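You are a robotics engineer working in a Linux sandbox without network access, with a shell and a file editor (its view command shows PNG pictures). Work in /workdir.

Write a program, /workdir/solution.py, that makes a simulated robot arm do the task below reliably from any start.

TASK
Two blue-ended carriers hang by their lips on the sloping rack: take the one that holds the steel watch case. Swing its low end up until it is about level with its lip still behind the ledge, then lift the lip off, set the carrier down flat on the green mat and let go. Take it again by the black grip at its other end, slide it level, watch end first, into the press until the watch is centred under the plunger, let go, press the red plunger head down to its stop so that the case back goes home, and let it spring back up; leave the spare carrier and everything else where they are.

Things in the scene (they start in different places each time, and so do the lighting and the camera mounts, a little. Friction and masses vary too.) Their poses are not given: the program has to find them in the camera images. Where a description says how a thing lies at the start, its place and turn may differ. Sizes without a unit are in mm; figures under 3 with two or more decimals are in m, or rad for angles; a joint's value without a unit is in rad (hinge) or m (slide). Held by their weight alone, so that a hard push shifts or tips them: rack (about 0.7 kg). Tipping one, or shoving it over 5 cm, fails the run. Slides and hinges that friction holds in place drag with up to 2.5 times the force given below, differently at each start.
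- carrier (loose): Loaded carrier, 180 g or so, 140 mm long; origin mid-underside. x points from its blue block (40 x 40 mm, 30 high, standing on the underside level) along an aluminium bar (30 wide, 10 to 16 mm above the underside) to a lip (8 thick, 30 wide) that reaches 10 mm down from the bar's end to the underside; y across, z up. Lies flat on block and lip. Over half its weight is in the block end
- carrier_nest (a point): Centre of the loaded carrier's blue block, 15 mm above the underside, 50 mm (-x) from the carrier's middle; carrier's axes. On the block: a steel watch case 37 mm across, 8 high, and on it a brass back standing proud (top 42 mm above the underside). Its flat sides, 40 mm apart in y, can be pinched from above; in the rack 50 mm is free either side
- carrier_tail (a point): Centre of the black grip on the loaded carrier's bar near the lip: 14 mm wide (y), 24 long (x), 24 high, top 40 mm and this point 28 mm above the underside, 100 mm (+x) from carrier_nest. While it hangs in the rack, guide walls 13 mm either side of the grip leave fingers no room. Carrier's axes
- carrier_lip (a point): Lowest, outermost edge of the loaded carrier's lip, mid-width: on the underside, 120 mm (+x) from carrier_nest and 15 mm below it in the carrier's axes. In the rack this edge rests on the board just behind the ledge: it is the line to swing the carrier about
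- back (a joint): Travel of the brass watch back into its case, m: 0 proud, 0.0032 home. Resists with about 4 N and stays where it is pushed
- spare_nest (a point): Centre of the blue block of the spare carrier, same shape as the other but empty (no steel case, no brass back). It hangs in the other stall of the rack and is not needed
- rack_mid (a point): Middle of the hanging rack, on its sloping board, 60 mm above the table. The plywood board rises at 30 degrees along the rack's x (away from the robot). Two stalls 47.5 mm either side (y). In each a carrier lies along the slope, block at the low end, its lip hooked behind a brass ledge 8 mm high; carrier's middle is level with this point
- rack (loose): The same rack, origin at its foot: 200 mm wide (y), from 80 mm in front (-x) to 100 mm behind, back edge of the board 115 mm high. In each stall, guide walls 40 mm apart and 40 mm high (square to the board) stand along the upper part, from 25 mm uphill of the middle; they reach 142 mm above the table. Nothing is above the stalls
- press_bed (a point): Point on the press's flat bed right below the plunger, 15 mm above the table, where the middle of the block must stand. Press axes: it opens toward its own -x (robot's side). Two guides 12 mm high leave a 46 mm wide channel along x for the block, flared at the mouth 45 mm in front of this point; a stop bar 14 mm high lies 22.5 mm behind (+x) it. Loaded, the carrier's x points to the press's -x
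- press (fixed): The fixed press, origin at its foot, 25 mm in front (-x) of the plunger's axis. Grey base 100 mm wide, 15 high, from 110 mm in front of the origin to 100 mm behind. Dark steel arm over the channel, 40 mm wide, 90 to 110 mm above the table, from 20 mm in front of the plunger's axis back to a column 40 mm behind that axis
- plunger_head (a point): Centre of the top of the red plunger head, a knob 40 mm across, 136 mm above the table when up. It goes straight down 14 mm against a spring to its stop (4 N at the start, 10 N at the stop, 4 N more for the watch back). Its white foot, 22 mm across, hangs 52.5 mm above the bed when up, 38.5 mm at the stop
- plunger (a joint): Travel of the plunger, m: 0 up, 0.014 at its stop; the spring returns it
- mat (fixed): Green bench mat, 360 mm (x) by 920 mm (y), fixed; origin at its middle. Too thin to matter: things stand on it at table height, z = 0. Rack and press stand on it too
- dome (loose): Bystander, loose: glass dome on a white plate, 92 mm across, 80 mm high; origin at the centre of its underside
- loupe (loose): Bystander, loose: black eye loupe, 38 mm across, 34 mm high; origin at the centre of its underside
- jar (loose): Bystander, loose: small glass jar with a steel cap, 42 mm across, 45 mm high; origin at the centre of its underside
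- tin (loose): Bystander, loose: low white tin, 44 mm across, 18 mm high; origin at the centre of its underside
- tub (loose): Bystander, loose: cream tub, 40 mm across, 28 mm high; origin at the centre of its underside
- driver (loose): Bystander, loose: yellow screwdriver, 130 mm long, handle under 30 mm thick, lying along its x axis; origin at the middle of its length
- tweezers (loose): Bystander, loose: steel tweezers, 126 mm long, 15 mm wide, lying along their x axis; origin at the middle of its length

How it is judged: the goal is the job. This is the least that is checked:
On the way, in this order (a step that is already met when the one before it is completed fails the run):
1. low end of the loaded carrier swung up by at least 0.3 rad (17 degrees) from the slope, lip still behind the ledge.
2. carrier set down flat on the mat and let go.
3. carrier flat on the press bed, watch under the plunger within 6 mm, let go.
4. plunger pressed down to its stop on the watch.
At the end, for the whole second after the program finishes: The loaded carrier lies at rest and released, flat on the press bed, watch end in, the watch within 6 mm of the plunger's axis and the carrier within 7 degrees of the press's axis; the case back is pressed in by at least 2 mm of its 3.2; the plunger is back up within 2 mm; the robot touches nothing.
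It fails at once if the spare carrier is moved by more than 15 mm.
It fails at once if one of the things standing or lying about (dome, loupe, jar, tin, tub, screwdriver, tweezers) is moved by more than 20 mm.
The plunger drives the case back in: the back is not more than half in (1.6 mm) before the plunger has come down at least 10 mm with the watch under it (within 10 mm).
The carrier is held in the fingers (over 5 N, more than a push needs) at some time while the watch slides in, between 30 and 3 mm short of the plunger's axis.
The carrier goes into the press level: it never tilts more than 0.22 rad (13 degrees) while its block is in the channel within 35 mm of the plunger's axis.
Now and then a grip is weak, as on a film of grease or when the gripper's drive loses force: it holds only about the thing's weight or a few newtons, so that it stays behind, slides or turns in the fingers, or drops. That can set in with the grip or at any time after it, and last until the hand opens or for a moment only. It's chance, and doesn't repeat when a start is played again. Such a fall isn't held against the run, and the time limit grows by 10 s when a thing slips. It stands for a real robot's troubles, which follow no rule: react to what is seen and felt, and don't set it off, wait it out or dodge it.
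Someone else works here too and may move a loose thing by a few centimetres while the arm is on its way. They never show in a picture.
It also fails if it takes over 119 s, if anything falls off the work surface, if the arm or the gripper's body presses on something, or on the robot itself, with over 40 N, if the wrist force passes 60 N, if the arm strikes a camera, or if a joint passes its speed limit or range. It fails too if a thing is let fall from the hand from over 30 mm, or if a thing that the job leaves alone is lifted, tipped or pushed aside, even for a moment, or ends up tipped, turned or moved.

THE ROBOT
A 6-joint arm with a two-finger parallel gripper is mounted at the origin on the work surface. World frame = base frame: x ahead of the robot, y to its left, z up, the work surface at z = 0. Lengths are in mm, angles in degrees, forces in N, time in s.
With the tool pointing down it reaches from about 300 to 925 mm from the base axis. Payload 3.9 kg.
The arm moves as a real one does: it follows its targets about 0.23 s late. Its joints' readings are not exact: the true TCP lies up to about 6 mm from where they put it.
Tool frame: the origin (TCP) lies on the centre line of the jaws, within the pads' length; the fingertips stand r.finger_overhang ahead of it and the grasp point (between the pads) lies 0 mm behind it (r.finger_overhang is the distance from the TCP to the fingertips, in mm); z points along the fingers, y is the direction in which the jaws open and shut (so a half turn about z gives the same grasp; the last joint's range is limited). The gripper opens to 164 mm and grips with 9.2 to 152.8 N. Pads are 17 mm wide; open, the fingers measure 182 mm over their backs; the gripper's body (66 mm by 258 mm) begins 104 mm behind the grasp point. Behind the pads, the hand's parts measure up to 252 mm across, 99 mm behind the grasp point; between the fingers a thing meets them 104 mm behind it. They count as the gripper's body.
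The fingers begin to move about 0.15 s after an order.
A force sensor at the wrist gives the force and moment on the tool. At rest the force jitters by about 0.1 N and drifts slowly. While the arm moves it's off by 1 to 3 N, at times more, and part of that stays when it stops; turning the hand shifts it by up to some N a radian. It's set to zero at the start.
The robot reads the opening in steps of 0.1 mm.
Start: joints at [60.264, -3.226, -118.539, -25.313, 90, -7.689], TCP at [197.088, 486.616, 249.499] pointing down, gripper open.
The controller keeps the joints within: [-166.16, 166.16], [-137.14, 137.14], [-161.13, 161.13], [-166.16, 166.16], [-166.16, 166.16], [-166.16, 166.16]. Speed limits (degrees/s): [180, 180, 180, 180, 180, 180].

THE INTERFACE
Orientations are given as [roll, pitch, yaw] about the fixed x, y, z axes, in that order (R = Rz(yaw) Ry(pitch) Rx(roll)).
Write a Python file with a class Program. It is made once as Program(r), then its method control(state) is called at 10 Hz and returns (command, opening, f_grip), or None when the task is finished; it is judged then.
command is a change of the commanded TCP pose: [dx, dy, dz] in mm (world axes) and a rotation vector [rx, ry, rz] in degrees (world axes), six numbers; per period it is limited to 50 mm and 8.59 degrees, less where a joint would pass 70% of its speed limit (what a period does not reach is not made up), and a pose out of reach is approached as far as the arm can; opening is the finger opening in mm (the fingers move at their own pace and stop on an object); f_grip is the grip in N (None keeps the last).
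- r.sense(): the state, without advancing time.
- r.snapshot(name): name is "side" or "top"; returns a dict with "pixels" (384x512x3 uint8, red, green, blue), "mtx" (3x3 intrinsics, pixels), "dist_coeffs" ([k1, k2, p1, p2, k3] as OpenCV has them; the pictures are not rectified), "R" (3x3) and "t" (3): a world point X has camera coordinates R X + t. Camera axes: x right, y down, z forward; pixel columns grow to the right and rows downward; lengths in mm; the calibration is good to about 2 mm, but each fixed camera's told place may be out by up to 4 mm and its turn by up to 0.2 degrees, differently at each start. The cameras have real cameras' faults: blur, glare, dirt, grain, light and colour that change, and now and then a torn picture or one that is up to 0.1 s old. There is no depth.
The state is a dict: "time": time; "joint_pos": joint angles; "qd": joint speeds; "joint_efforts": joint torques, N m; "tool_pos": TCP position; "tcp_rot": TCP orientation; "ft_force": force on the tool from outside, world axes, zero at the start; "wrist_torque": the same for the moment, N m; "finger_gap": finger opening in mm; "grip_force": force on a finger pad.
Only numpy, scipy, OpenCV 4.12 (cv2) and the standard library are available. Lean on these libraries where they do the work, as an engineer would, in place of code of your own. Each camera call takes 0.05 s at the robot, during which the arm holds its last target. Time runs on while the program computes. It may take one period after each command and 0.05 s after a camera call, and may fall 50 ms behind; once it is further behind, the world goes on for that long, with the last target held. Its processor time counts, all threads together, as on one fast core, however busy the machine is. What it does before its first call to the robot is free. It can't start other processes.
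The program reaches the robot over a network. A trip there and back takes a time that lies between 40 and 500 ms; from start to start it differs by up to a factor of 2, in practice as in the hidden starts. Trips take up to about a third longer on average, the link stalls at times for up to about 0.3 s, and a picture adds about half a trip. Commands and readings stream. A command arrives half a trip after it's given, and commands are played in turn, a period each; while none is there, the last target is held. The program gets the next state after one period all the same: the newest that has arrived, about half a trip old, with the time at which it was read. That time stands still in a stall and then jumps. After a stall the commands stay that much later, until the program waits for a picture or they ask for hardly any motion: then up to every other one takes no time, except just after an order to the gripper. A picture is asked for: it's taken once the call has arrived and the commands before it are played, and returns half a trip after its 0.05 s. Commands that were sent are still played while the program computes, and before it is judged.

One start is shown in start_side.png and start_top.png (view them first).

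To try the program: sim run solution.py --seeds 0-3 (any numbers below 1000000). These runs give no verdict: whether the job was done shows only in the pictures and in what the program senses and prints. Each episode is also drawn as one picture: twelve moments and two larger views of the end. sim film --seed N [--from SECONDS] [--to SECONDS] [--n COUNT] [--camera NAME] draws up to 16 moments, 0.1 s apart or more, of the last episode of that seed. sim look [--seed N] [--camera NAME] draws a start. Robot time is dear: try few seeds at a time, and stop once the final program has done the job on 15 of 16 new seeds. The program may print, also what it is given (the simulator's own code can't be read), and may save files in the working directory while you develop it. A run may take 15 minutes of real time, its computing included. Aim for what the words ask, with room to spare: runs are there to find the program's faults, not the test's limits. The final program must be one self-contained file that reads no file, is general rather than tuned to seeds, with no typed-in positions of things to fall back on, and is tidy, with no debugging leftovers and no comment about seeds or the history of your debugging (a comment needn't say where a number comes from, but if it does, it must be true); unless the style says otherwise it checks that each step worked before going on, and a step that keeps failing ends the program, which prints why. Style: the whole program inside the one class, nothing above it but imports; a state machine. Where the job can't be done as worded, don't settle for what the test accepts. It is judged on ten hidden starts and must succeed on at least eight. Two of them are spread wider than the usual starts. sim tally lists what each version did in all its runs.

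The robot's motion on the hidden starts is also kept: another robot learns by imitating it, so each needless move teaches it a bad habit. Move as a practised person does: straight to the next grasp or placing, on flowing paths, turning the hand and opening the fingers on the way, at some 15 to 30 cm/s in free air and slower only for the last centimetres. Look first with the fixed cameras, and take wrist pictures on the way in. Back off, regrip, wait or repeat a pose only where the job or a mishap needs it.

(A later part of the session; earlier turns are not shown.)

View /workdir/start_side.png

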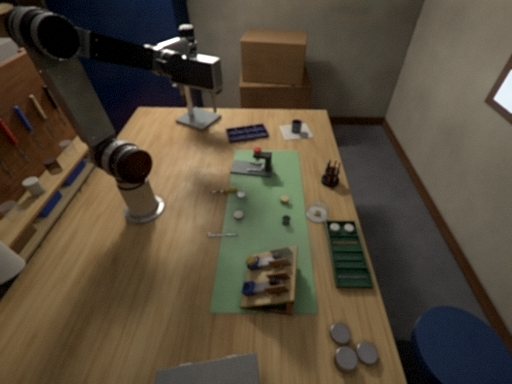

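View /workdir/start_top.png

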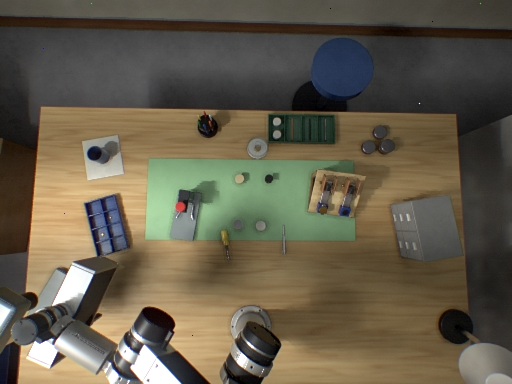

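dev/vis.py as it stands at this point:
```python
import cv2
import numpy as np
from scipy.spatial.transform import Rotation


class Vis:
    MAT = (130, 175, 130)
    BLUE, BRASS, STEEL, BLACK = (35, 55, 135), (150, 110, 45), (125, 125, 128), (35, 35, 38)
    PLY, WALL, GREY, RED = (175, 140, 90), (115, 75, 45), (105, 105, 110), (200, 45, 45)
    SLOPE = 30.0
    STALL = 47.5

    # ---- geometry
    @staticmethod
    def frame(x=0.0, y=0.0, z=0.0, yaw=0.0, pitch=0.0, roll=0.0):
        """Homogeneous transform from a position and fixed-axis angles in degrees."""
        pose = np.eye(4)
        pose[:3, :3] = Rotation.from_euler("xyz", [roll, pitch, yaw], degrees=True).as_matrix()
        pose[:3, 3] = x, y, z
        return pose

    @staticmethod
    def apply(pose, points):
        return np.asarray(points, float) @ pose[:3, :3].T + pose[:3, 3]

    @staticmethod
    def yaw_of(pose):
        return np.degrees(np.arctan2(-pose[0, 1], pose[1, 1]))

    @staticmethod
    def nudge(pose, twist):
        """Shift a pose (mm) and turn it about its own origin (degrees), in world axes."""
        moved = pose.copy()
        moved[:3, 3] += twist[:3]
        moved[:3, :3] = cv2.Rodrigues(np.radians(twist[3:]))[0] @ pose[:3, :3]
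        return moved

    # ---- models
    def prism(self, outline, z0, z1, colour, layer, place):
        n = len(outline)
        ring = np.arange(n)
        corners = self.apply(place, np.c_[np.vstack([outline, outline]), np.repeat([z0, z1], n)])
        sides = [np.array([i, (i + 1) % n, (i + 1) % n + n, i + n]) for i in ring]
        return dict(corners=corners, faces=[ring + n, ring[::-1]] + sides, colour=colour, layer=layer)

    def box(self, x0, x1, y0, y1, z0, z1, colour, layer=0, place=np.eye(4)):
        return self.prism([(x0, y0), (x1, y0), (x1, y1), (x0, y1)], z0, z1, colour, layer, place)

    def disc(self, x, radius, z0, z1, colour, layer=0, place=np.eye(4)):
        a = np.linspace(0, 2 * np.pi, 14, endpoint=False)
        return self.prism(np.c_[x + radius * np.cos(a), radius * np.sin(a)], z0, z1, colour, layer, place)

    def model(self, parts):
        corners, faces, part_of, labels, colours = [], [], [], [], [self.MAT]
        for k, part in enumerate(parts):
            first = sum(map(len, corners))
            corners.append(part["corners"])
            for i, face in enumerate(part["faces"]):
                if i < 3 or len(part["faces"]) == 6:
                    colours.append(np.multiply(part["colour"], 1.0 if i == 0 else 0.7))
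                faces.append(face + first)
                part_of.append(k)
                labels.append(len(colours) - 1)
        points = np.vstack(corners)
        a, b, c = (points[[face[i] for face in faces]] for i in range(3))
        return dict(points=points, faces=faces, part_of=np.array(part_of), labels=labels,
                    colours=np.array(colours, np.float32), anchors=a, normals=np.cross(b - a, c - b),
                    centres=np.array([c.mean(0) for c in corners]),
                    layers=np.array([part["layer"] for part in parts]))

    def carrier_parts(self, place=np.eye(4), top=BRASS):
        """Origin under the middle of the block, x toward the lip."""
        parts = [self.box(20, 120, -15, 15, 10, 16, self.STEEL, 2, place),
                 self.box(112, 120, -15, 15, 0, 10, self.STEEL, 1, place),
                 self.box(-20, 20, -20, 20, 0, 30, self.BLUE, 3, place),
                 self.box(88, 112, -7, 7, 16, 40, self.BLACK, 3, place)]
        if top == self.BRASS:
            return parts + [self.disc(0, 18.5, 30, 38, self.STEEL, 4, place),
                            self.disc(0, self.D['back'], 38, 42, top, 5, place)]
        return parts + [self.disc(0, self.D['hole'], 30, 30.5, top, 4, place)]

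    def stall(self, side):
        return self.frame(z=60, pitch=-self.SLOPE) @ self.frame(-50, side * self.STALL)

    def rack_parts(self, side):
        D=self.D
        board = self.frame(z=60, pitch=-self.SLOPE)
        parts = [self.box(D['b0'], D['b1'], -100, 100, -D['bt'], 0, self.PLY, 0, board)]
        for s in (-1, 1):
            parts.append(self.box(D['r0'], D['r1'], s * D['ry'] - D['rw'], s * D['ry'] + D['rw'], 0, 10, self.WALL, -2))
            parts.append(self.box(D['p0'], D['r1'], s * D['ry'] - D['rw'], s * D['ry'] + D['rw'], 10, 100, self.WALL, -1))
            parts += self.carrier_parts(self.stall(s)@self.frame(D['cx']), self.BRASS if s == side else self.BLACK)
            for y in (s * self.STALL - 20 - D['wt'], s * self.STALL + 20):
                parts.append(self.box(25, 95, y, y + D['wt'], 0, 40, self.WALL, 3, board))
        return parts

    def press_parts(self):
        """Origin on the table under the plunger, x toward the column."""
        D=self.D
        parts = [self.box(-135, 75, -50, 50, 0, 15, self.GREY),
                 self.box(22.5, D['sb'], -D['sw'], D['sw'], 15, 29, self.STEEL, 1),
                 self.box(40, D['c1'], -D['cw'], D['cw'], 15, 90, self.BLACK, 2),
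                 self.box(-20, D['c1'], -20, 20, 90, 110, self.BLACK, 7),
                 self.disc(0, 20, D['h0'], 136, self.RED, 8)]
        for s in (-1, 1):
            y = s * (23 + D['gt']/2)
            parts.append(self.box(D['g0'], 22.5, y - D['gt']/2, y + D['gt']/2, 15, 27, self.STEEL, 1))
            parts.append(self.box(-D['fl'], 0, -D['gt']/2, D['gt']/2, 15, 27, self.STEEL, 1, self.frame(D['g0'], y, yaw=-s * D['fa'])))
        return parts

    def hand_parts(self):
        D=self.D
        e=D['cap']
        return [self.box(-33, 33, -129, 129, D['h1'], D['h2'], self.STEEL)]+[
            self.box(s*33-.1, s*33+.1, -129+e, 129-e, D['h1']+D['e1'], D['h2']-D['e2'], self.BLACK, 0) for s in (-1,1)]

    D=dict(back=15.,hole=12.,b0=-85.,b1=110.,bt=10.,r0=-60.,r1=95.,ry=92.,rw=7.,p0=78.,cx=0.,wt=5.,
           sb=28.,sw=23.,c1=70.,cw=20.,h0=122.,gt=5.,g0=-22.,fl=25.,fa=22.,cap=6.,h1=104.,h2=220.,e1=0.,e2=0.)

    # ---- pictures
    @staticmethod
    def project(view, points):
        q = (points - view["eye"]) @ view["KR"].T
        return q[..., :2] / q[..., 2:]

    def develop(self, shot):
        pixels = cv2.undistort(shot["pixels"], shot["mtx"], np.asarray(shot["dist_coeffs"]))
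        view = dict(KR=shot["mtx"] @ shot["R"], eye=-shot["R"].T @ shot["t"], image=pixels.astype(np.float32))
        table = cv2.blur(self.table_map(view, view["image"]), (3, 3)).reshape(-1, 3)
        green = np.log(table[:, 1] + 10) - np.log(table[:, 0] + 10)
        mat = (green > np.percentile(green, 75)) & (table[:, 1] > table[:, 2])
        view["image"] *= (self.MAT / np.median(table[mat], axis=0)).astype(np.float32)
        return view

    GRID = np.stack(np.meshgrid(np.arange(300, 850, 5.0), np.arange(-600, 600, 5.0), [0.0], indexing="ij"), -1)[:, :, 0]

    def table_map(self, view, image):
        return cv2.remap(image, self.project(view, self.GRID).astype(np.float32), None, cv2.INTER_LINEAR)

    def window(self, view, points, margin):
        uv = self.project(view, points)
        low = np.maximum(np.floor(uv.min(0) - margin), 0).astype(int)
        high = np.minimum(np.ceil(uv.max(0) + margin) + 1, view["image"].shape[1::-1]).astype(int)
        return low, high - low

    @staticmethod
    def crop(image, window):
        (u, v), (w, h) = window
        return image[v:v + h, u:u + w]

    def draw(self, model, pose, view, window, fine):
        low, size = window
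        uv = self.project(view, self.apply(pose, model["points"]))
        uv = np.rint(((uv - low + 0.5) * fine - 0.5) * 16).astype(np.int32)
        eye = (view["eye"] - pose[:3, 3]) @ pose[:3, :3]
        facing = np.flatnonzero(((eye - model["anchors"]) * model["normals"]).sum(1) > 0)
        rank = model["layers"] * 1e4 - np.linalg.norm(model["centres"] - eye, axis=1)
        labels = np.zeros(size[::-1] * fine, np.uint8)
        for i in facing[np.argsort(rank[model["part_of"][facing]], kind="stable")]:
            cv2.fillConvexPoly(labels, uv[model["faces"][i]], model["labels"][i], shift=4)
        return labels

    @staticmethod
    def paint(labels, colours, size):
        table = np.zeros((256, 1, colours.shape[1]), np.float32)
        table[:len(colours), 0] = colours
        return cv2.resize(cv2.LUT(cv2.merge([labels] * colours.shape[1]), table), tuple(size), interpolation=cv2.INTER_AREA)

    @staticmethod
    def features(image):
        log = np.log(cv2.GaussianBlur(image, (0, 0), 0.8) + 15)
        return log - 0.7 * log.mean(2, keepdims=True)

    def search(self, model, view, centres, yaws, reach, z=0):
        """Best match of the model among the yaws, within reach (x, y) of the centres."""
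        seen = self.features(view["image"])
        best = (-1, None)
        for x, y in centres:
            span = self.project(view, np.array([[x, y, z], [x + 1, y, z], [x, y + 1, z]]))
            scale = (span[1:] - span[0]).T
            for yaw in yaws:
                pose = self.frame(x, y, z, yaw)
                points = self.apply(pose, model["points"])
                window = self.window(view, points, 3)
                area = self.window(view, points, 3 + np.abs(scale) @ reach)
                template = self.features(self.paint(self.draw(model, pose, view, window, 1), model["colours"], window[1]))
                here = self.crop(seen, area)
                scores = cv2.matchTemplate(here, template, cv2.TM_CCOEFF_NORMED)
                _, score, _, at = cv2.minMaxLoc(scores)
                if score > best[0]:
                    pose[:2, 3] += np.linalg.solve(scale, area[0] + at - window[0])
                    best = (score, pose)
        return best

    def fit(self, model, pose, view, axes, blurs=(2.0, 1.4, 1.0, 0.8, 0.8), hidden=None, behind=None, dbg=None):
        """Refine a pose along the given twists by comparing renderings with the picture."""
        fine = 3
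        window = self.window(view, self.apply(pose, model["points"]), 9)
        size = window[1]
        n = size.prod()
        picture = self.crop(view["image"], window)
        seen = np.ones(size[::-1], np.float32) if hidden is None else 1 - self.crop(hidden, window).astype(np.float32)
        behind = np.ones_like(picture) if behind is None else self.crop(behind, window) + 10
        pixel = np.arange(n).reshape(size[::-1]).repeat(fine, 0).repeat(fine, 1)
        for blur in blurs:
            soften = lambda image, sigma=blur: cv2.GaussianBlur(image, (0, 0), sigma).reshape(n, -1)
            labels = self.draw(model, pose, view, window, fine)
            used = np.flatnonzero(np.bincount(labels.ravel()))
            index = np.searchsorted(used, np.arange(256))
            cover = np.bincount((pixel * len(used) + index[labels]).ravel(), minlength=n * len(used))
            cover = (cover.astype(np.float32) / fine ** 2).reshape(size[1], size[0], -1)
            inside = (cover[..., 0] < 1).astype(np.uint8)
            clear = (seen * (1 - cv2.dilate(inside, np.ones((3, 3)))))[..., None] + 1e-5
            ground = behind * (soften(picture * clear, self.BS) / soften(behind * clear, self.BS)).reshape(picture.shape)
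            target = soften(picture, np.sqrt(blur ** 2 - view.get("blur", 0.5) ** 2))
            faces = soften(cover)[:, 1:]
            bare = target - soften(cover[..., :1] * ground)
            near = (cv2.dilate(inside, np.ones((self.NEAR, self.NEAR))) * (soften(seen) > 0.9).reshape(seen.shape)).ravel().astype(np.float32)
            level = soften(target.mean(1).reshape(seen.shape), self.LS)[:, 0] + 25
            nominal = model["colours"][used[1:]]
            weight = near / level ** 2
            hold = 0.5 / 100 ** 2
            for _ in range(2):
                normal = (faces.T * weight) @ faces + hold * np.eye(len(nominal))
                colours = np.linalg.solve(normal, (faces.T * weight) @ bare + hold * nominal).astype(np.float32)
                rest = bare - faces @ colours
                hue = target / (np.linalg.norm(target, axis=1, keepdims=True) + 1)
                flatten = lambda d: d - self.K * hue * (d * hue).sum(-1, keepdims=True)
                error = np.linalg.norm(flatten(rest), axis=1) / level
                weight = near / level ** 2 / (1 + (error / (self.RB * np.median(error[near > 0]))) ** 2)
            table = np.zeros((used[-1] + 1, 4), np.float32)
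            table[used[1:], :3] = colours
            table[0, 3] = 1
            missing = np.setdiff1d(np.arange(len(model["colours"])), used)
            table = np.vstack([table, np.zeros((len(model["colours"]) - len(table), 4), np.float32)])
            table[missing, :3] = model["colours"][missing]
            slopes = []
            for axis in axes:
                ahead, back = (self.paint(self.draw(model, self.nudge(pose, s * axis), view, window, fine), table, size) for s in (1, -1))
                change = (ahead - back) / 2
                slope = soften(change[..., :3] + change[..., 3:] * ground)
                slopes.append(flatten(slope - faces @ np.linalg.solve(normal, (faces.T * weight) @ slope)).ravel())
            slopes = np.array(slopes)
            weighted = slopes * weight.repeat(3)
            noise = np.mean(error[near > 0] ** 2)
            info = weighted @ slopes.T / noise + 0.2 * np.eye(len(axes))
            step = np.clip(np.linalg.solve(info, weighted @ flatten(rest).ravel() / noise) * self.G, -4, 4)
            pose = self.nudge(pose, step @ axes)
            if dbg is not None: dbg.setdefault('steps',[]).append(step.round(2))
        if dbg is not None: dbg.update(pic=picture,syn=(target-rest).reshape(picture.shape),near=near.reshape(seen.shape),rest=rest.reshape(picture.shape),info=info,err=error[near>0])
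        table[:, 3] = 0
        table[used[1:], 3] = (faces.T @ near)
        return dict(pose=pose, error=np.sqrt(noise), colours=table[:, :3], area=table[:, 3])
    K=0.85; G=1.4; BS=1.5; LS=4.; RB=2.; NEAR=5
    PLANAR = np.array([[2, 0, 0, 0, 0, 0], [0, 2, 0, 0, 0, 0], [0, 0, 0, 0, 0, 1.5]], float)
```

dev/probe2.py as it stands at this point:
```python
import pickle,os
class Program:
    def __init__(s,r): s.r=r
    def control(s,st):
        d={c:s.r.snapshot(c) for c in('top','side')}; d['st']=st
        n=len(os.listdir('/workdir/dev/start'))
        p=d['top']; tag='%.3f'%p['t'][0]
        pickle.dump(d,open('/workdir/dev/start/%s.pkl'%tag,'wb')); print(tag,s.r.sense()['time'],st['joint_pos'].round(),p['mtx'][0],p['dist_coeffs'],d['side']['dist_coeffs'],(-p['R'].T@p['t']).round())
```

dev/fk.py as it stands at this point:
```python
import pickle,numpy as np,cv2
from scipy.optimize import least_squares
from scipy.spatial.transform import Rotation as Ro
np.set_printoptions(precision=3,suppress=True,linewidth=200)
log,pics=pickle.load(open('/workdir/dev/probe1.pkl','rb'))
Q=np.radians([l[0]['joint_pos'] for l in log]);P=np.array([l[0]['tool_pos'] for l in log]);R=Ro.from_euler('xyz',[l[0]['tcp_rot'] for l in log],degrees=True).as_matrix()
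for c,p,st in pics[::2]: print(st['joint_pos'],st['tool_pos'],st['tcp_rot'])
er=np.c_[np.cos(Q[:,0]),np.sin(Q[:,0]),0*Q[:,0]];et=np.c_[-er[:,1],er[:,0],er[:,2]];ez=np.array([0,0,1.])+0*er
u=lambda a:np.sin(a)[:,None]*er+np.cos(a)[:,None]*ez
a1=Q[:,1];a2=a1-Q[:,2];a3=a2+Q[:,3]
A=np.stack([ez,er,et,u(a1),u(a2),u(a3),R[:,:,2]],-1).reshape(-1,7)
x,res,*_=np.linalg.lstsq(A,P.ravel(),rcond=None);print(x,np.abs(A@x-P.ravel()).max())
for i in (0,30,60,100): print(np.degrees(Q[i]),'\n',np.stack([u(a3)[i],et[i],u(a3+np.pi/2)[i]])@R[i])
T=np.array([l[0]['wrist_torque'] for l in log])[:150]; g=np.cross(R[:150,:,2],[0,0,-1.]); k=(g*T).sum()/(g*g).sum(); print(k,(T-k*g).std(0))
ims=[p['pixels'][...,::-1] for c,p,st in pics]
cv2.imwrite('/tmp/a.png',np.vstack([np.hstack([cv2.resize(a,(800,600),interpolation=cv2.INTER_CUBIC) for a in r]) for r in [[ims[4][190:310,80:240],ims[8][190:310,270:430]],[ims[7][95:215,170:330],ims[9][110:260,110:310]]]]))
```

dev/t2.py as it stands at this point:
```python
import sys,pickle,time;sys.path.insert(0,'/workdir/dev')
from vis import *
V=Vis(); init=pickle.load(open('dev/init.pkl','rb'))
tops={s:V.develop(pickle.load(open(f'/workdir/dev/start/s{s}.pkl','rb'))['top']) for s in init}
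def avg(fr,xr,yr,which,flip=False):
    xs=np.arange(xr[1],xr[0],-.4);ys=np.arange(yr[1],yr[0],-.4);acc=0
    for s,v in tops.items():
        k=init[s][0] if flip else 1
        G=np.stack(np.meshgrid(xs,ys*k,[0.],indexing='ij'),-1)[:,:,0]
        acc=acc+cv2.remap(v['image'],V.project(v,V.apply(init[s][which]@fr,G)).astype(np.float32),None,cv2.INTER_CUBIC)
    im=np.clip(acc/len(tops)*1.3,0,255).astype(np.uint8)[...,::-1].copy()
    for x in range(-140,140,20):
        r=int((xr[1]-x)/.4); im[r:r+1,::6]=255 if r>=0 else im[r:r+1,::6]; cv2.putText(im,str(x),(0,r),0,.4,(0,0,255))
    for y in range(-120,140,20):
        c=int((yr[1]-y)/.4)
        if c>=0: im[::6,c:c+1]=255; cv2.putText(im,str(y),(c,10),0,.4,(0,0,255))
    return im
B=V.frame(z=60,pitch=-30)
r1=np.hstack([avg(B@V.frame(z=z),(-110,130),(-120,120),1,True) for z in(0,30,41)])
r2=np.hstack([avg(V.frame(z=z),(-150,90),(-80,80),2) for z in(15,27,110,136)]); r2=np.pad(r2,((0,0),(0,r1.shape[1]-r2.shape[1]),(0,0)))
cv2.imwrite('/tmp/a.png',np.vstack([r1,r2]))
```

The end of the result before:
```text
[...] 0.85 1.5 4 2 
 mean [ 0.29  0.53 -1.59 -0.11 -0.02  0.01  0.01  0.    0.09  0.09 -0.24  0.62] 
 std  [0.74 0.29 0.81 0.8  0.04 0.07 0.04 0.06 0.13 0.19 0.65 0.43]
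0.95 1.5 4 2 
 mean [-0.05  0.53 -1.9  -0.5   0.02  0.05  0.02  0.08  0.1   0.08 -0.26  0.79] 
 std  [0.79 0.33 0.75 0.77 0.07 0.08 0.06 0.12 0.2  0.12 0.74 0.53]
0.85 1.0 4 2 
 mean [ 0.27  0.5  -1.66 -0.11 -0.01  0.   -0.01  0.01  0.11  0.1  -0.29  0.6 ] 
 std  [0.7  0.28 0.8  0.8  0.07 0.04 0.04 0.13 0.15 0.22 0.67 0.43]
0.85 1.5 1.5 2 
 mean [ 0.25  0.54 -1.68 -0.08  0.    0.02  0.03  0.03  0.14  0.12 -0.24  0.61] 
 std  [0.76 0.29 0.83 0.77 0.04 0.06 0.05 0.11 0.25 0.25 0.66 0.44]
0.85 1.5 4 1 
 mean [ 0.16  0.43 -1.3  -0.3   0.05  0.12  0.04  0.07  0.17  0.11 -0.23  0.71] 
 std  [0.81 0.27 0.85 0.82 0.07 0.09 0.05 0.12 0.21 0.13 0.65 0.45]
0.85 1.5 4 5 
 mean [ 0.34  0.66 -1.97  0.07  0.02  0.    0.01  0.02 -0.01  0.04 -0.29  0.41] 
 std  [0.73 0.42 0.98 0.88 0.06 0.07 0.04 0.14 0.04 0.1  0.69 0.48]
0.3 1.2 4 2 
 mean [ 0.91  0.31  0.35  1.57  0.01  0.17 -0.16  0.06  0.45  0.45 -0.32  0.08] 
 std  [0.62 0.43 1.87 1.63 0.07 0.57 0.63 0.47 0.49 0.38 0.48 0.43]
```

```bash
cd /workdir; python3 - <<'E'
s=open('dev/vis.py').read()
s=s.replace("    # ---- pictures\n",'''    def hand_pose(self, st):
        roll,pitch,yaw=st["tcp_rot"]
        return self.frame(*st["tool_pos"], yaw, pitch, roll) @ self.frame(roll=180)

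    def arm_mask(self, view, st):
        hand=self.hand_pose(st)
        q = np.radians(st["joint_pos"])
        out, left = np.array([np.cos(q[0]), np.sin(q[0]), 0]), np.array([-np.sin(q[0]), np.cos(q[0]), 0])
        up = np.array([0, 0, 1.0])
        leans = np.cumsum([q[1], -q[2], q[3]])
        chain = 273.5*up + np.cumsum([l * (np.sin(a) * out + np.cos(a) * up) for l, a in zip((423, 355.6, 222.6), leans)], axis=0)
        links = [(chain[0], chain[1], 85), (chain[1] - 30 * left, chain[1] + 70 * left, 65), (chain[1] + 70 * left, chain[2] + 70 * left, 52),
                 (*self.apply(hand, [[0, 0, 235], [0, 0, 325]]), 44)]
        mask = np.zeros(view["image"].shape[:2], np.uint8)
        ball = np.random.default_rng(0).normal(size=(80, 3)); ball /= np.linalg.norm(ball, axis=1, keepdims=True)
        for a, b, r in links:
            cv2.fillConvexPoly(mask, cv2.convexHull(self.project(view, np.vstack([a + r * ball, b + r * ball])).astype(np.int32)), 1)
        return mask

    # ---- pictures
''')
open('dev/vis.py','w').write(s)
E
cat > dev/t4.py <<'E'
import sys,pickle,time;sys.path.insert(0,'/workdir/dev')
from vis import *
np.set_printoptions(precision=2,suppress=True,linewidth=200)
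V=Vis(); log,pics=pickle.load(open('/workdir/dev/probe1.pkl','rb'))
vs=[V.develop(p) for c,p,st in pics]
for v in vs[1::2]: v['blur']=.75
def tile(d):
    f=lambda a:cv2.resize(np.clip(a,0,255).astype(np.uint8)[...,::-1],(300,300),interpolation=cv2.INTER_CUBIC)
    return np.vstack([f(d['pic']),f(d['syn']),f(128+2*d['rest']*d['near'][...,None])])
def run(show=False):
    m=V.model(V.hand_parts()); c=0;T=[]
    for i in(4,8,6,10,7,9):
        v=vs[i];st=pics[i][2];H=V.hand_pose(st);d={}
        ax=np.array([[2,0,0,0,0,0],[0,2,0,0,0,0.]]) if i%2==0 else np.array([[2,0,0,0,0,0],[0,1.4,1.4,0,0,0.]])
        f=V.fit(m,H,v,ax,blurs=(2,1.4,1,.8,.8) if i%2==0 else (2,1.5,1.1,1.1),hidden=V.arm_mask(v,st),behind=vs[i%2]['image'],dbg=d)
        c+=np.mean(np.log(1+(d['err']/.06)**2))
        if show: print(i,f['pose'][:3,3]-H[:3,3],f['error'],d['steps']);T.append(tile(d))
    if show: cv2.imwrite('/tmp/a.png',np.hstack(T))
    return c
V.K=.5
for rep in range(2):
  for k,vals in (('h2',range(208,236,3)),('h1',(98,101,104,107,110)),('cap',(2,4,6,8,10)),('e1',(0,2,4)),('e2',(0,2,4))):
    cs=[]
    for x in vals: V.D[k]=x; cs.append(run())
    V.D[k]=vals[int(np.argmin(cs))]; print(k,V.D[k],np.array(cs))
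run(True)
E
OPENBLAS_NUM_THREADS=1 python3 dev/t4.py
cat > dev/t5.py <<'E'
import sys,pickle,time;sys.path.insert(0,'/workdir/dev')
from vis import *
np.set_printoptions(precision=3,suppress=True,linewidth=200)
V=Vis(); init=pickle.load(open('dev/init.pkl','rb'))
tops={s:V.develop(pickle.load(open(f'/workdir/dev/start/s{s}.pkl','rb'))['top']) for s in init}
def run():
    racks={s:V.model(V.rack_parts(s)) for s in(-1,1)};c=0
    for s,v in tops.items():
        d={};V.fit(racks[init[s][0]],init[s][1],v,V.PLANAR,blurs=(.8,.8,.8),dbg=d); c+=np.sum(np.log(1+(d['err']/.06)**2))/1000
    return c
for k,vals in (('b0',(-88,-85,-82,-79)),('b1',(106,109,112,115)),('bt',(6,8,10,12)),('wt',(3,4,5,6,8)),('back',(14,15,16,17)),('hole',(10,11,12,13)),('ry',(84,88,92)),('cx',(-3,-2,-1,0,1)),('b0',(-88,-85,-82,-79)),('b1',(106,109,112,115))):
    cs=[]
    for x in vals: V.D[k]=x; cs.append(run())
    V.D[k]=vals[int(np.argmin(cs))]; print(k,V.D[k],np.array(cs))
E
OPENBLAS_NUM_THREADS=1 python3 dev/t5.py
```

View /tmp/a.png

```text
h2 223 [6.35 6.04 5.79 5.49 5.34 5.22 5.25 5.29 5.42 5.63]
h1 104 [5.3  5.26 5.22 5.3  5.39]
cap 8 [5.48 5.35 5.22 5.15 5.17]
e1 4 [5.15 5.15 5.07]
e2 0 [5.07 5.23 5.37]
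h2 229 [6.31 6.08 5.83 5.53 5.27 5.07 4.93 4.91 4.99 5.18]
h1 104 [5.1  4.97 4.91 4.93 5.01]
cap 8 [5.33 5.12 4.98 4.91 4.92]
e1 4 [5.2  5.1  4.91]
e2 0 [4.91 5.   5.05]
4 [-1.03  3.86  0.  ] 0.15168591 [array([-0.33,  1.41]), array([-0.17,  0.25]), array([-0.01,  0.24]), array([-0.02, -0.07]), array([0.03, 0.09])]
8 [-6.84 -4.5   0.  ] 0.06791414 [array([-2.63, -1.66]), array([-0.38, -0.39]), array([-0.26, -0.08]), array([-0.12, -0.07]), array([-0.03, -0.04])]
6 [ 1.75 -1.38  0.  ] 0.061905887 [array([ 0.44, -0.3 ]), array([ 0.24, -0.2 ]), array([ 0.17, -0.1 ]), array([ 0.01, -0.09]), array([0.02, 0.  ])]
10 [ 3.93 -0.48  0.  ] 0.100315504 [array([2.93, 0.82]), array([-0.75, -0.66]), array([-0.31, -0.55]), array([0.12, 0.  ]), array([-0.02,  0.14])]
7 [-0.61  3.32  3.32] 0.09406594 [array([0.03, 2.19]), array([-0.24,  0.1 ]), array([-0.05,  0.1 ]), array([-0.03, -0.01])]
9 [-10.46   2.17   2.17] 0.09712595 [array([-3.65, -0.07]), array([-0.96,  1.13]), array([-0.43,  0.22]), array([-0.2 ,  0.27])]
b0 -82 [20.451 19.905 19.849 20.038]
b1 106 [19.624 19.747 20.104 20.625]
bt 12 [19.73  19.674 19.624 19.591]
wt 8 [19.985 19.764 19.591 19.424 19.155]
back 14 [19.143 19.155 19.162 19.184]
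hole 11 [19.143 19.13  19.143 19.153]
ry 92 [19.859 19.412 19.13 ]
cx 1 [19.414 19.289 19.19  19.13  19.106]
b0 -82 [19.778 19.186 19.106 19.3  ]
b1 106 [19.106 19.212 19.564 20.068]
```

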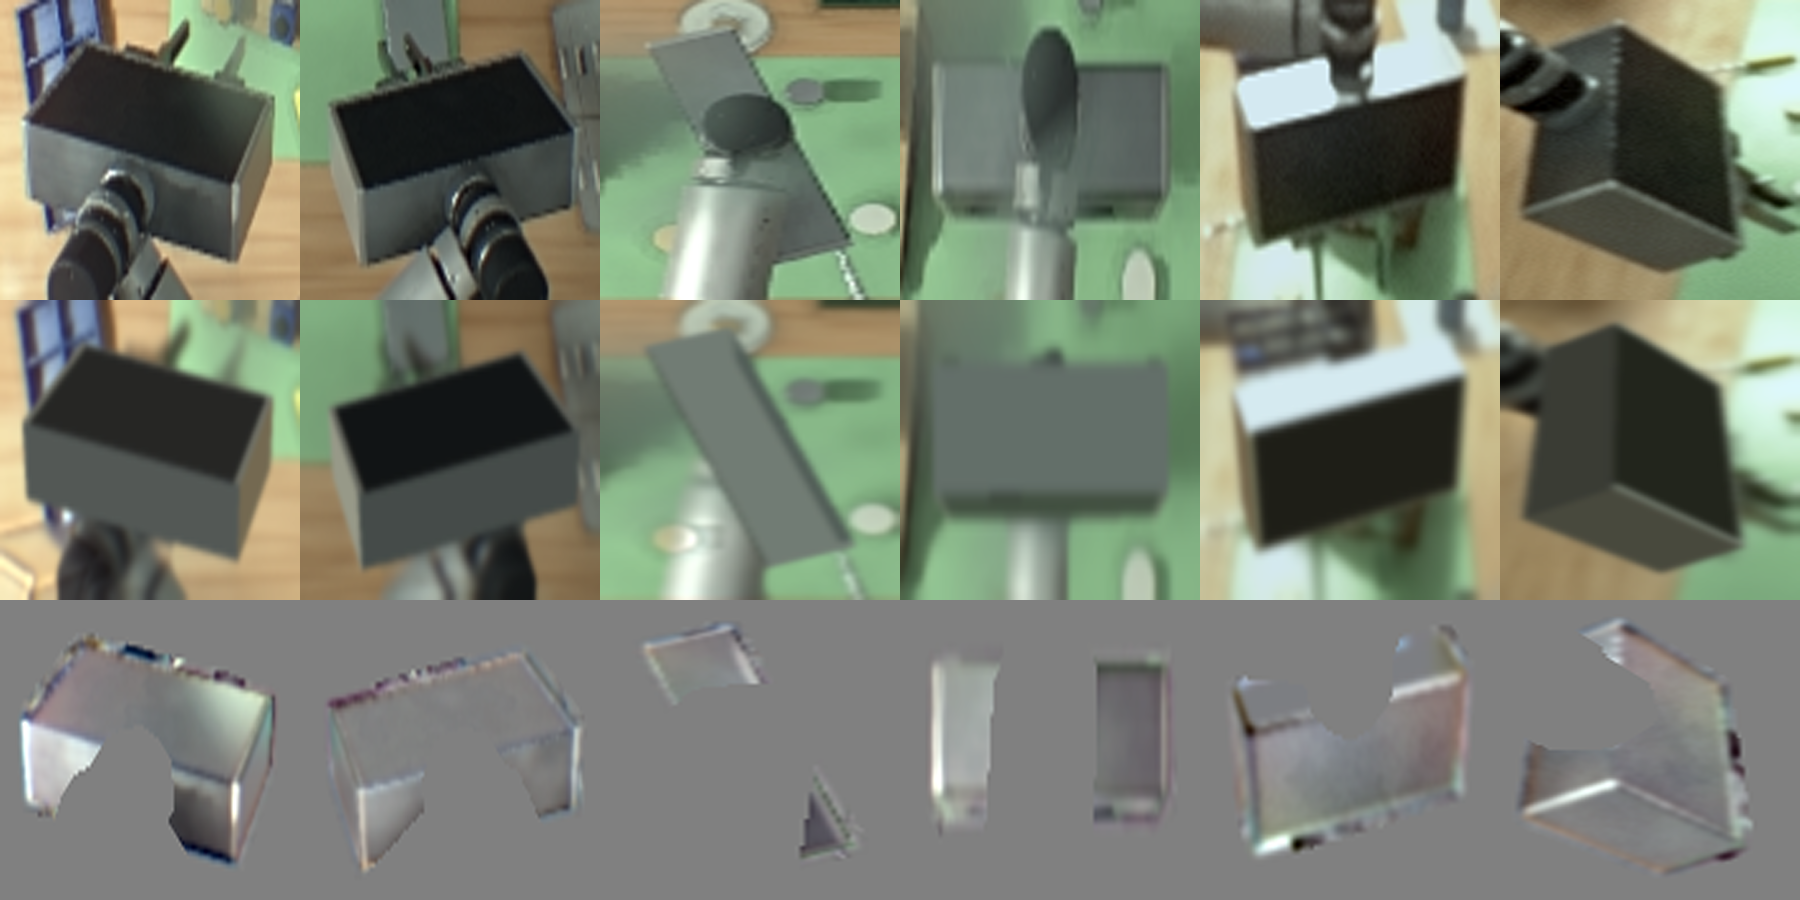

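```bash
cd /workdir; cat > dev/t6.py <<'E'
import sys,pickle,time;sys.path.insert(0,'/workdir/dev')
from vis import *
np.set_printoptions(precision=2,suppress=True,linewidth=200)
V=Vis(); init=pickle.load(open('dev/init.pkl','rb')); V.D.update(b0=-83.,b1=108.,wt=6.,back=14.5,hole=11.)
tops={s:V.develop(pickle.load(open(f'/workdir/dev/start/s{s}.pkl','rb'))['top']) for s in init}
racks={s:V.model(V.rack_parts(s)) for s in(-1,1)}
both={k:V.model(V.carrier_parts(V.stall(k))+V.carrier_parts(V.stall(-k),V.BLACK)) for k in(1,-1)}
one=V.model(V.carrier_parts()); spare=V.model(V.carrier_parts(top=V.BLACK))
E=[]
for s,v in tops.items():
    k,pr,pp=init[s]; r=V.fit(racks[k],pr,v,V.PLANAR)['pose']
    b=V.fit(both[k],r,v,V.PLANAR,blurs=(1,.8,.8))['pose']
    a=V.fit(one,r@V.stall(k),v,V.PLANAR,blurs=(1,.8,.8))['pose']@np.linalg.inv(V.stall(k))
    c=V.fit(spare,r@V.stall(-k),v,V.PLANAR,blurs=(1,.8,.8))['pose']@np.linalg.inv(V.stall(-k))
    P=lambda p,k:np.r_[((p@V.stall(k))[:3,3]-(r@V.stall(k))[:3,3])@r[:3,:2],V.yaw_of(p)-V.yaw_of(r)]
    E.append(np.r_[P(b,k),P(a,k),P(c,-k)]);print(s,E[-1])
print(np.mean(E,0),'\n',np.std(E,0))
log,pics=pickle.load(open('/workdir/dev/probe1.pkl','rb'))
vs=[V.develop(p) for c,p,st in pics]
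for v in vs[1::2]: v['blur']=.75
for K in(.5,.85):
  V.K=K;V.D.update(h1=116,h2=241,cap=8,e1=4)
  m=V.model(V.hand_parts())
  for i in(4,8,6,10,7,9,11):
    v=vs[i];st=pics[i][2];H=V.hand_pose(st)
    ax=np.array([[2,0,0,0,0,0],[0,2,0,0,0,0.]]) if i%2==0 else np.array([[2,0,0,0,0,0],[0,1.4,1.4,0,0,0.]])
    f=V.fit(m,H,v,ax,blurs=(2,1.4,1,.8,.8) if i%2==0 else (2,1.5,1.1,1.1),hidden=V.arm_mask(v,st),behind=vs[i%2]['image'])
    print(i,f['pose'][:3,3]-H[:3,3],f['error'])
E
OPENBLAS_NUM_THREADS=1 python3 dev/t6.py
```

```text
0 [ 0.12 -0.21  0.11 -0.67  1.57 -0.06  0.74 -0.81 -0.9 ]
1 [-0.14  0.04 -0.78  0.21  0.08 -0.74  0.66  0.06 -1.23]
2 [-1.07  0.35 -0.45 -1.63  0.2  -0.34  0.15  0.59  1.33]
3 [ 1.22  0.48 -0.4   0.3  -0.09 -0.    0.89  0.83 -1.89]
4 [ 0.62  0.14 -0.61 -0.1   0.57 -0.58  1.7  -0.09 -0.34]
5 [1.24 0.72 1.06 0.27 1.44 1.9  0.26 0.1  2.21]
6 [-0.31 -0.24  0.38 -1.25  1.   -0.87  0.76 -0.63  0.77]
7 [-0.09  0.45  0.68 -0.28 -0.24  1.27  0.98  1.21  0.18]
8 [-0.8   0.38  0.5  -1.87  0.31 -0.36  1.57  1.03 -0.16]
9 [ 0.52  0.47 -0.48  0.72  0.37 -0.49  0.89  0.59 -1.32]
10 [ 0.52  0.51  1.06 -0.19  0.93  1.84 -0.35  0.04  1.9 ]
11 [1.1  1.79 1.33 0.16 2.03 3.74 0.3  1.36 2.51]
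[ 0.24  0.41  0.2  -0.36  0.68  0.44  0.71  0.36  0.26] 
 [0.73 0.5  0.71 0.79 0.68 1.37 0.55 0.67 1.42]
4 [ 4.58 -1.    0.  ] 0.15298235
8 [-0.81 -0.66  0.  ] 0.075233206
6 [ 0.24 -0.97  0.  ] 0.06387033
10 [ 2.5  -1.01  0.  ] 0.09730466
7 [-0.68 -3.69 -3.69] 0.09829631
9 [-3.04 -1.96 -1.96] 0.09685774
11 [-3.15 -0.19 -0.19] 0.0600231
4 [ 4.45 -0.63  0.  ] 0.059632428
8 [-0.74 -0.58  0.  ] 0.034725122
6 [ 1.37 -0.69  0.  ] 0.025253206
10 [ 1.86 -0.72  0.  ] 0.03421984
7 [-0.02 -3.34 -3.34] 0.05766025
9 [-2.78 -1.83 -1.83] 0.04313661
11 [-3.33 -0.24 -0.24] 0.026279598
```

```bash
cd /workdir; cat > solution.py <<'E'
import cv2
import numpy as np
from scipy.spatial.transform import Rotation


class Program:
    """Takes the loaded carrier off the rack, regrasps it on the mat, loads the press and works it.

    A state machine: each state is a generator that yields once a control period and returns the name
    of the next state. InterruptedError reports a mishap and leads to "recover"; RuntimeError ends the run.

    Things are found by comparing renderings of their models with the top camera's pictures. The hand is
    found the same way before each delicate move, which cancels the camera's and the arm's errors.
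    A hand pose is [x, y, z, yaw, pitch] of a frame at the TCP with z pointing away from the fingertips.
    The carrier's frame has its origin under the middle of the block and x toward the lip.
    Units: mm, degrees, N, s.
    """

    PERIOD = 0.1
    SMOOTHING = np.array([1, 2, 3, 2, 1]) / 9      # blends the legs of a path into one flowing move
    FAST, NEAR, TURN_RATE = 260.0, 90.0, 75.0
    MAX_TRIES = 4

    SLOPE, STALL, BED, KNOB, STROKE = 30.0, 47.5, 15.0, 136.0, 13.7
    LIP, TAIL = 120.0, 100.0
    BLOCK_WIDTH, TAIL_WIDTH = 40.0, 14.0
    BLOCK_GRASP, TAIL_GRASP = 23.0, 34.0           # height of the TCP above the carrier's underside
    BLOCK_GRIP, TAIL_GRIP, LIGHT_GRIP = 45.0, 60.0, 10.0
    CLUTTER = 48.0                                 # the bystanders on the mat are lower than this

    SHOULDER, SIDESTEP, LINKS, TOOL = 273.5, 70.2, (423.0, 355.6, 222.6), 294.3
    ELBOW_RANGE, WRIST_RANGE = 152.0, 160.0

    MAT, PLY, WALL, GREY = (130, 175, 130), (175, 140, 90), (115, 75, 45), (105, 105, 110)
    BLUE, BRASS, STEEL, BLACK, RED = (35, 55, 135), (150, 110, 45), (125, 125, 128), (35, 35, 38), (200, 45, 45)

    CELL = 5.0
    GRID = np.stack(np.meshgrid(np.arange(250, 850, CELL), np.arange(-650, 650, CELL), [0.0],
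                                indexing="ij"), -1)[:, :, 0]
    SHIFT = np.array([[2.0, 0, 0, 0, 0, 0], [0, 2.0, 0, 0, 0, 0]])
    PLANAR = np.vstack([SHIFT, [0, 0, 0, 0, 0, 1.5]])

    def __init__(self, r):
        cv2.setNumThreads(1)
        self.r = r
        self.rack_models = {side: self.model(self.rack_parts(side)) for side in (-1, 1)}
        self.press_model = self.model(self.press_parts())
        self.carrier_model = self.model(self.carrier_parts())
        self.hand_model = self.model(self.hand_parts())
        self.now = self.sent = self.trail = None
        self.opening, self.grip, self.held = 76.0, self.BLOCK_GRIP, None
        self.bias = np.zeros(2)
        self.machine = self.run()

    def control(self, state):
        self.now = state
        if self.sent is None:
            self.rest_at(self.reading())
        try:
            target = next(self.machine)
        except StopIteration:
            return None
        turn = self.frame(*target)[:3, :3] @ self.frame(*self.sent)[:3, :3].T
        command = np.r_[target[:3] - self.sent[:3], Rotation.from_matrix(turn).as_rotvec(degrees=True)]
        self.sent = target
        return command, self.opening, self.grip

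    def run(self):
        self.state, tries = "survey", {}
        while self.state != "done":
            tries[self.state] = tries.get(self.state, 0) + 1
            try:
                if tries[self.state] > self.MAX_TRIES:
                    raise RuntimeError("it keeps failing")
                self.state = yield from getattr(self, self.state)()
            except InterruptedError as mishap:
                print(f"{self.now['time']:.1f} s, {self.state}: {mishap}")
                self.state = "recover"
            except RuntimeError as reason:
                print(f"Giving up in {self.state}: {reason}")
                return
        print("Done: the case back is pressed home.")

    # ------------------------------------------------------------------ states

    def survey(self):
        """Find the rack, the loaded stall, the press and the free parts of the mat."""
        self.first = view = self.look("top")
        centres, yaws = [(570, y) for y in range(-440, 441, 220)], range(-35, 36, 10)
        rack_score, rack = self.search(self.rack_models[1], view, centres, yaws, (200, 120))
        press_score, press = self.search(self.press_model, view, centres, yaws, (200, 120))
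        if min(rack_score, press_score) < 0.3:
            yield from self.hold(2)
            return "survey"
        self.press = self.fit(self.press_model, press, view, self.PLANAR)["pose"]
        self.side = max((-1, 1), key=lambda side: self.brassiness(view, rack @ self.stall(side)))
        self.rack = self.fit(self.rack_models[self.side], rack, view, self.PLANAR)["pose"]
        self.map_table(view)
        return "reach_rack"

    def reach_rack(self):
        """Fly to just above the block, then look again for the hand and the rack."""
        self.choose_grasp()
        above = self.hand_for(self.hanging() @ self.frame(-10, 0, 55))
        self.opening = 76.0
        yield from self.fly(above, self.NEAR)
        view = yield from self.stop_and_look()
        model = self.rack_models[self.side]
        seen = self.fit(model, self.rack, view, self.PLANAR)["pose"]
        score, rough = self.search(model, view, [self.rack[:2, 3]], self.yaw_of(self.rack) + np.arange(-12, 13, 6), (60, 60))
        self.note("rack", score, seen, rough, self.rack)
        if self.apart(rough, self.rack) > 10 or self.apart(seen, self.rack) > 4:
            self.rack = self.fit(model, rough, view, self.PLANAR)["pose"]
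            self.map_table(view)
            yield from self.move(self.hand_for(self.hanging() @ self.frame(-10, 0, 50)), self.NEAR)
        self.choose_spot()
        return "take_block"

    def take_block(self):
        yield from self.move(self.hand_for(self.hanging() @ self.frame(z=30)), self.NEAR)
        yield from self.move(self.hand_for(self.hanging()), 70)
        yield from self.close_on(self.BLOCK_WIDTH, self.BLOCK_GRIP)
        return "unhook"

    def unhook(self):
        """Swing the block up about the lip until level, then lift the lip off the ledge."""
        lip = self.hanging() @ self.frame(self.LIP)
        for part in np.linspace(0, 1, 7)[1:]:
            eased = self.frame(1.0 * part, 0, 1.0 * part, pitch=self.SLOPE * part)
            level = lip @ eased @ self.frame(-self.LIP)
            yield from self.move(self.hand_for(level), 60)
        yield from self.move(self.hand_for(level @ self.frame(z=4)), 20)
        yield from self.move(self.hand_for(level @ self.frame(z=25)), self.NEAR)
        return "lay_down"

    def lay_down(self):
        """Carry the carrier to the free spot, set it down and let go."""
        self.carrier = self.spot
        yield from self.fly(self.hand_for(self.spot @ self.frame(z=12), self.spot_yaw), 120)
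        yield from self.set_down(self.spot)
        return "reach_tail"

    def reach_tail(self):
        """Move over the black grip and see that the carrier lies flat where it should."""
        clear = self.goal + [0, 0, 62 - self.goal[2], 0, 0]
        yield from self.move(clear, 150)
        yaw = self.choose_tail_grasp()
        above = self.hand_for(self.carrier @ self.frame(z=32), yaw)
        self.opening = 50.0
        yield from self.move(above, 200)
        view = yield from self.stop_and_look()
        seen = self.fit(self.carrier_model, self.carrier, view, self.PLANAR, behind=self.first)
        self.note("carrier", seen["pose"], self.carrier, self.blueness(view, seen["pose"]))
        self.carrier = self.carrier.copy()
        self.carrier[:2, 3] = seen["pose"][:2, 3]
        return "take_tail"

    def take_tail(self):
        yield from self.move(self.hand_for(self.carrier @ self.frame(z=20)), self.NEAR)
        yield from self.move(self.hand_for(self.carrier), 70)
        yield from self.close_on(self.TAIL_WIDTH, self.TAIL_GRIP)
        return "reach_press"

    def reach_press(self):
        """Bring the watch end before the mouth of the channel and see how it lies in the hand."""
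        yield from self.move(self.goal + [0, 0, 12, 0, 0], self.NEAR)
        yield from self.fly(self.hand_for(self.loaded(80, 30), self.press_yaw), 150)
        yield from self.move(self.hand_for(self.loaded(66, 17)), self.NEAR)
        view = yield from self.stop_and_look()
        expected = self.frame(*self.goal) @ np.linalg.inv(self.grasp)
        seen = self.fit(self.carrier_model, expected, view, self.SHIFT, behind=self.first)
        self.note("held", seen["pose"], expected, self.blueness(view, seen["pose"]))
        self.grasp = np.linalg.inv(seen["pose"]) @ self.frame(*self.goal)
        return "slide_in"

    def slide_in(self):
        """Slide the carrier level along the channel, just clear of the bed, and let go."""
        yield from self.move(self.hand_for(self.loaded(60, 4)), 50)
        yield from self.move(self.hand_for(self.loaded(10, 4)), 50)
        yield from self.move(self.hand_for(self.loaded(0, 4)), 30)
        self.carrier = self.loaded(0, 0)
        yield from self.set_down(self.carrier)
        view = self.look("top")
        view = self.look("side")
        return "push_plunger"

    def push_plunger(self):
        """Push the knob down with the closed fingertips until it is felt to stand on its stop."""
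        def over(x, tip):
            return np.r_[self.apply(self.press, [x, 0, tip + self.r.finger_overhang]), self.goal[3], 0]
        yield from self.move(over(-self.TAIL, 85), 150)
        self.opening, self.grip = 0.0, 20.0
        yield from self.move(over(-65, self.KNOB + 18), 200)
        yield from self.move(over(-10, self.KNOB + 22), 150)
        yield from self.move(over(0, self.KNOB + 14), 60)
        yield from self.move(over(0, self.KNOB + 5), 40)
        floor = self.goal[2] - 5 - self.STROKE + 6
        free, touch = [], None
        for _ in range(100):
            z, force = self.now["tool_pos"][2], self.now["ft_force"][2]
            if touch is None:
                if z < self.KNOB + self.r.finger_overhang + 8 and force - np.median([f for _, f in free[-6:]] or [force]) > 3:
                    zero, touch = np.median([f for _, f in free[-6:]]), free[-1][0]
                    floor = touch - self.STROKE - 1.0
                free.append((z, force))
            elif force - zero > 23:
                break
            yield self.step(self.goal - [0, 0, np.clip(self.goal[2] - floor, 0.08, 1.1), 0, 0])
        else:
            raise RuntimeError("the plunger's stop was not felt")
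        self.note("pressed", touch, touch - z, force - zero)
        self.rest_at(self.sent)
        yield from self.move(over(0, self.KNOB + 5), 50)
        yield from self.move(over(-15, self.KNOB + 35), 120)
        yield from self.hold(4)
        return "done"

    def recover(self):
        yield from self.hold(1)
        raise RuntimeError("no recovery")

    def note(self, *values):
        pass

    # ------------------------------------------------------------------ moving

    @property
    def goal(self):
        return self.trail[-1]

    def reading(self):
        """The hand pose that the arm reports, in the top camera's frame."""
        roll, pitch, yaw = self.now["tcp_rot"]
        pose = self.frame(*self.now["tool_pos"], yaw, pitch, roll) @ self.frame(roll=180)
        hand = self.flatten(pose, self.now["joint_pos"][0] - self.now["joint_pos"][5])
        hand[:2] += self.bias
        return hand

    def rest_at(self, hand):
        self.sent = hand
        self.trail = np.tile(hand, (len(self.SMOOTHING), 1))

    def step(self, hand):
        """Add one period's pose to the path and return the smoothed target."""
        if self.held is not None and self.now["finger_gap"] < self.held - 4:
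            raise InterruptedError("the carrier has left the fingers")
        self.trail = np.vstack([self.trail[1:], hand])
        return self.SMOOTHING @ self.trail

    def hold(self, periods):
        for _ in range(periods):
            yield self.step(self.goal)

    def follow(self, path, speed):
        """Run through a list of hand poses at the given speed, slower where the turn takes longer."""
        path = np.vstack([self.goal, path])
        legs = np.diff(path, axis=0)
        times = np.maximum(np.linalg.norm(legs[:, :3], axis=1) / speed, np.linalg.norm(legs[:, 3:], axis=1) / self.TURN_RATE)
        times = np.r_[0, np.cumsum(times + 1e-6)]
        for t in np.linspace(0, times[-1], max(1, round(times[-1] / self.PERIOD)) + 1)[1:]:
            yield self.step(np.array([np.interp(t, times, column) for column in path.T]))

    def move(self, hand, speed):
        yield from self.follow([hand], speed)

    def fly(self, hand, landing_speed):
        """Go to a pose in one arc that clears everything on the table, with the carrier if it is held."""
        path = np.linspace(self.goal, hand, 25)
        radius = np.linalg.norm(path[:, :2], axis=1)
        path[:, :2] *= np.maximum(1, min(420, radius[0], radius[-1]) / radius)[:, None]
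        outline = [(0, y, -self.r.finger_overhang) for y in (-40, -20, 0, 20, 40)]
        outline += [(x, y, 99) for x in (-33, 33) for y in np.linspace(-129, 129, 9)]
        if self.held is not None:
            load = [(x, y, 0) for x in np.linspace(-20, self.LIP, 8) for y in (-20, 0, 20)]
            outline = np.vstack([outline, self.apply(np.linalg.inv(self.grasp), load)])
        heights = cv2.dilate(self.heights, np.ones((7, 7)))
        for pose in path:
            points = self.apply(self.frame(*pose), outline)
            pose[2] += max(0, np.max(self.at(heights, points) + 12 - points[:, 2]))
        for _ in range(200):
            path[1:-1, 2] = np.maximum(path[1:-1, 2], (path[:-2, 2] + path[2:, 2]) / 2)
        yield from self.follow(np.vstack([path, hand]), np.r_[150, np.full(len(path) - 1, self.FAST), landing_speed])

    def close_on(self, width, grip):
        yield from self.hold(3)
        self.opening, self.grip = 0.0, grip
        for _ in range(25):
            yield from self.hold(1)
            gap = self.now["finger_gap"]
            if gap < width - 3 or (gap < width + 2 and self.now["grip_force"] > 3):
                break
        if abs(gap - width) > 3:
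            raise InterruptedError(f"the fingers closed to {gap:.1f} mm instead of {width:.0f} mm")
        self.held = width

    def set_down(self, place):
        """Lower the carrier in an eased grip, which limits the force, until it is felt to stand; let go."""
        yield from self.move(self.hand_for(place @ self.frame(z=4)), 40)
        self.grip = self.LIGHT_GRIP
        level = self.hand_for(place)[2]
        free = []
        while True:
            force = self.now["ft_force"][2]
            if self.now["tool_pos"][2] > level + 3.5 or not free:
                free.append(force)
            elif force - np.median(free[-4:]) > 5:
                break
            if self.goal[2] < level - 9:
                raise InterruptedError("no support was felt under the carrier")
            yield self.step(self.goal - [0, 0, np.clip(self.goal[2] - level + 1, 0.15, 1.0), 0, 0])
        self.note("down", self.now["tool_pos"][2] - level, self.sent[2] - level)
        self.rest_at(self.sent)
        self.opening, self.held = self.held + 22, None
        yield from self.hold(3)

    # ------------------------------------------------------------------ planning

    def stall(self, side):
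        return self.frame(z=60, pitch=-self.SLOPE) @ self.frame(-50, side * self.STALL)

    def hanging(self):
        return self.rack @ self.stall(self.side)

    def loaded(self, short, above):
        """The carrier's pose in line with the press, short of the plunger's axis and above the bed."""
        return self.press @ self.frame(-short, 0, self.BED + above, 180)

    def hand_for(self, carrier, near_yaw=None):
        return self.flatten(carrier @ self.grasp, self.goal[3] if near_yaw is None else near_yaw, self.aim)

    def joints(self, hand):
        """Elbow bend and last joint's angle for a hand pose."""
        pose = self.frame(*hand)
        wrist = self.apply(pose, [0, 0, self.TOOL])
        base = np.arctan2(wrist[1], wrist[0]) - np.arcsin(min(1, self.SIDESTEP / np.hypot(*wrist[:2])))
        left = np.array([-np.sin(base), np.cos(base), 0])
        link = np.cross(left, pose[:3, 2])
        link /= np.linalg.norm(link)
        span = wrist - self.LINKS[2] * link - self.SIDESTEP * left - [0, 0, self.SHOULDER]
        upper, fore = self.LINKS[:2]
        elbow = np.degrees(np.arccos(np.clip((span @ span - upper ** 2 - fore ** 2) / (2 * upper * fore), -1, 1)))
        last = np.degrees(np.arctan2(link @ pose[:3, 1], link @ pose[:3, 0]))
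        return elbow, self.unwrap(last, np.degrees(base) - hand[3])

    def yaw_choices(self, pose):
        """The hand yaws, half turns apart, with which the last joint can take a pose."""
        choices = []
        for k in range(-2, 3):
            hand = self.flatten(pose @ self.frame(yaw=180 * k), self.yaw_of(pose) + 180 * k)
            if abs(self.joints(hand)[1]) < self.WRIST_RANGE:
                choices.append(hand[3])
        return choices

    def press_yaws(self):
        tail = self.frame(self.TAIL, 0, self.TAIL_GRASP)
        outside, inside = (self.yaw_choices(self.loaded(short, 0) @ tail) for short in (80, 0))
        return [yaw for yaw in outside if np.isclose(yaw, inside).any()]

    def choose_grasp(self):
        """Stand the hand as square to the slope as the elbow allows, turned to suit the half turn to come."""
        for lean in np.arange(0, self.SLOPE + 1, 5):
            grasp = self.frame(z=self.BLOCK_GRASP, pitch=lean)
            poses = [self.hanging() @ self.frame(-10, 0, z) @ grasp for z in (0, 55)]
            if all(self.joints(self.flatten(pose, 0))[0] < self.ELBOW_RANGE for pose in poses):
                break
        ends = np.array(self.press_yaws())

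        def turning(yaw):
            return abs(yaw - self.goal[3]) + (0 if np.any(np.abs(np.abs(ends - yaw) - 180) < 90) else 400)
        self.aim = min(self.yaw_choices(poses[0]), key=turning)
        self.grasp = grasp @ self.frame(yaw=self.aim - self.yaw_of(self.rack))

    def choose_tail_grasp(self):
        return 0

    def choose_spot(self):
        pass

    # ------------------------------------------------------------------ geometry
E
```

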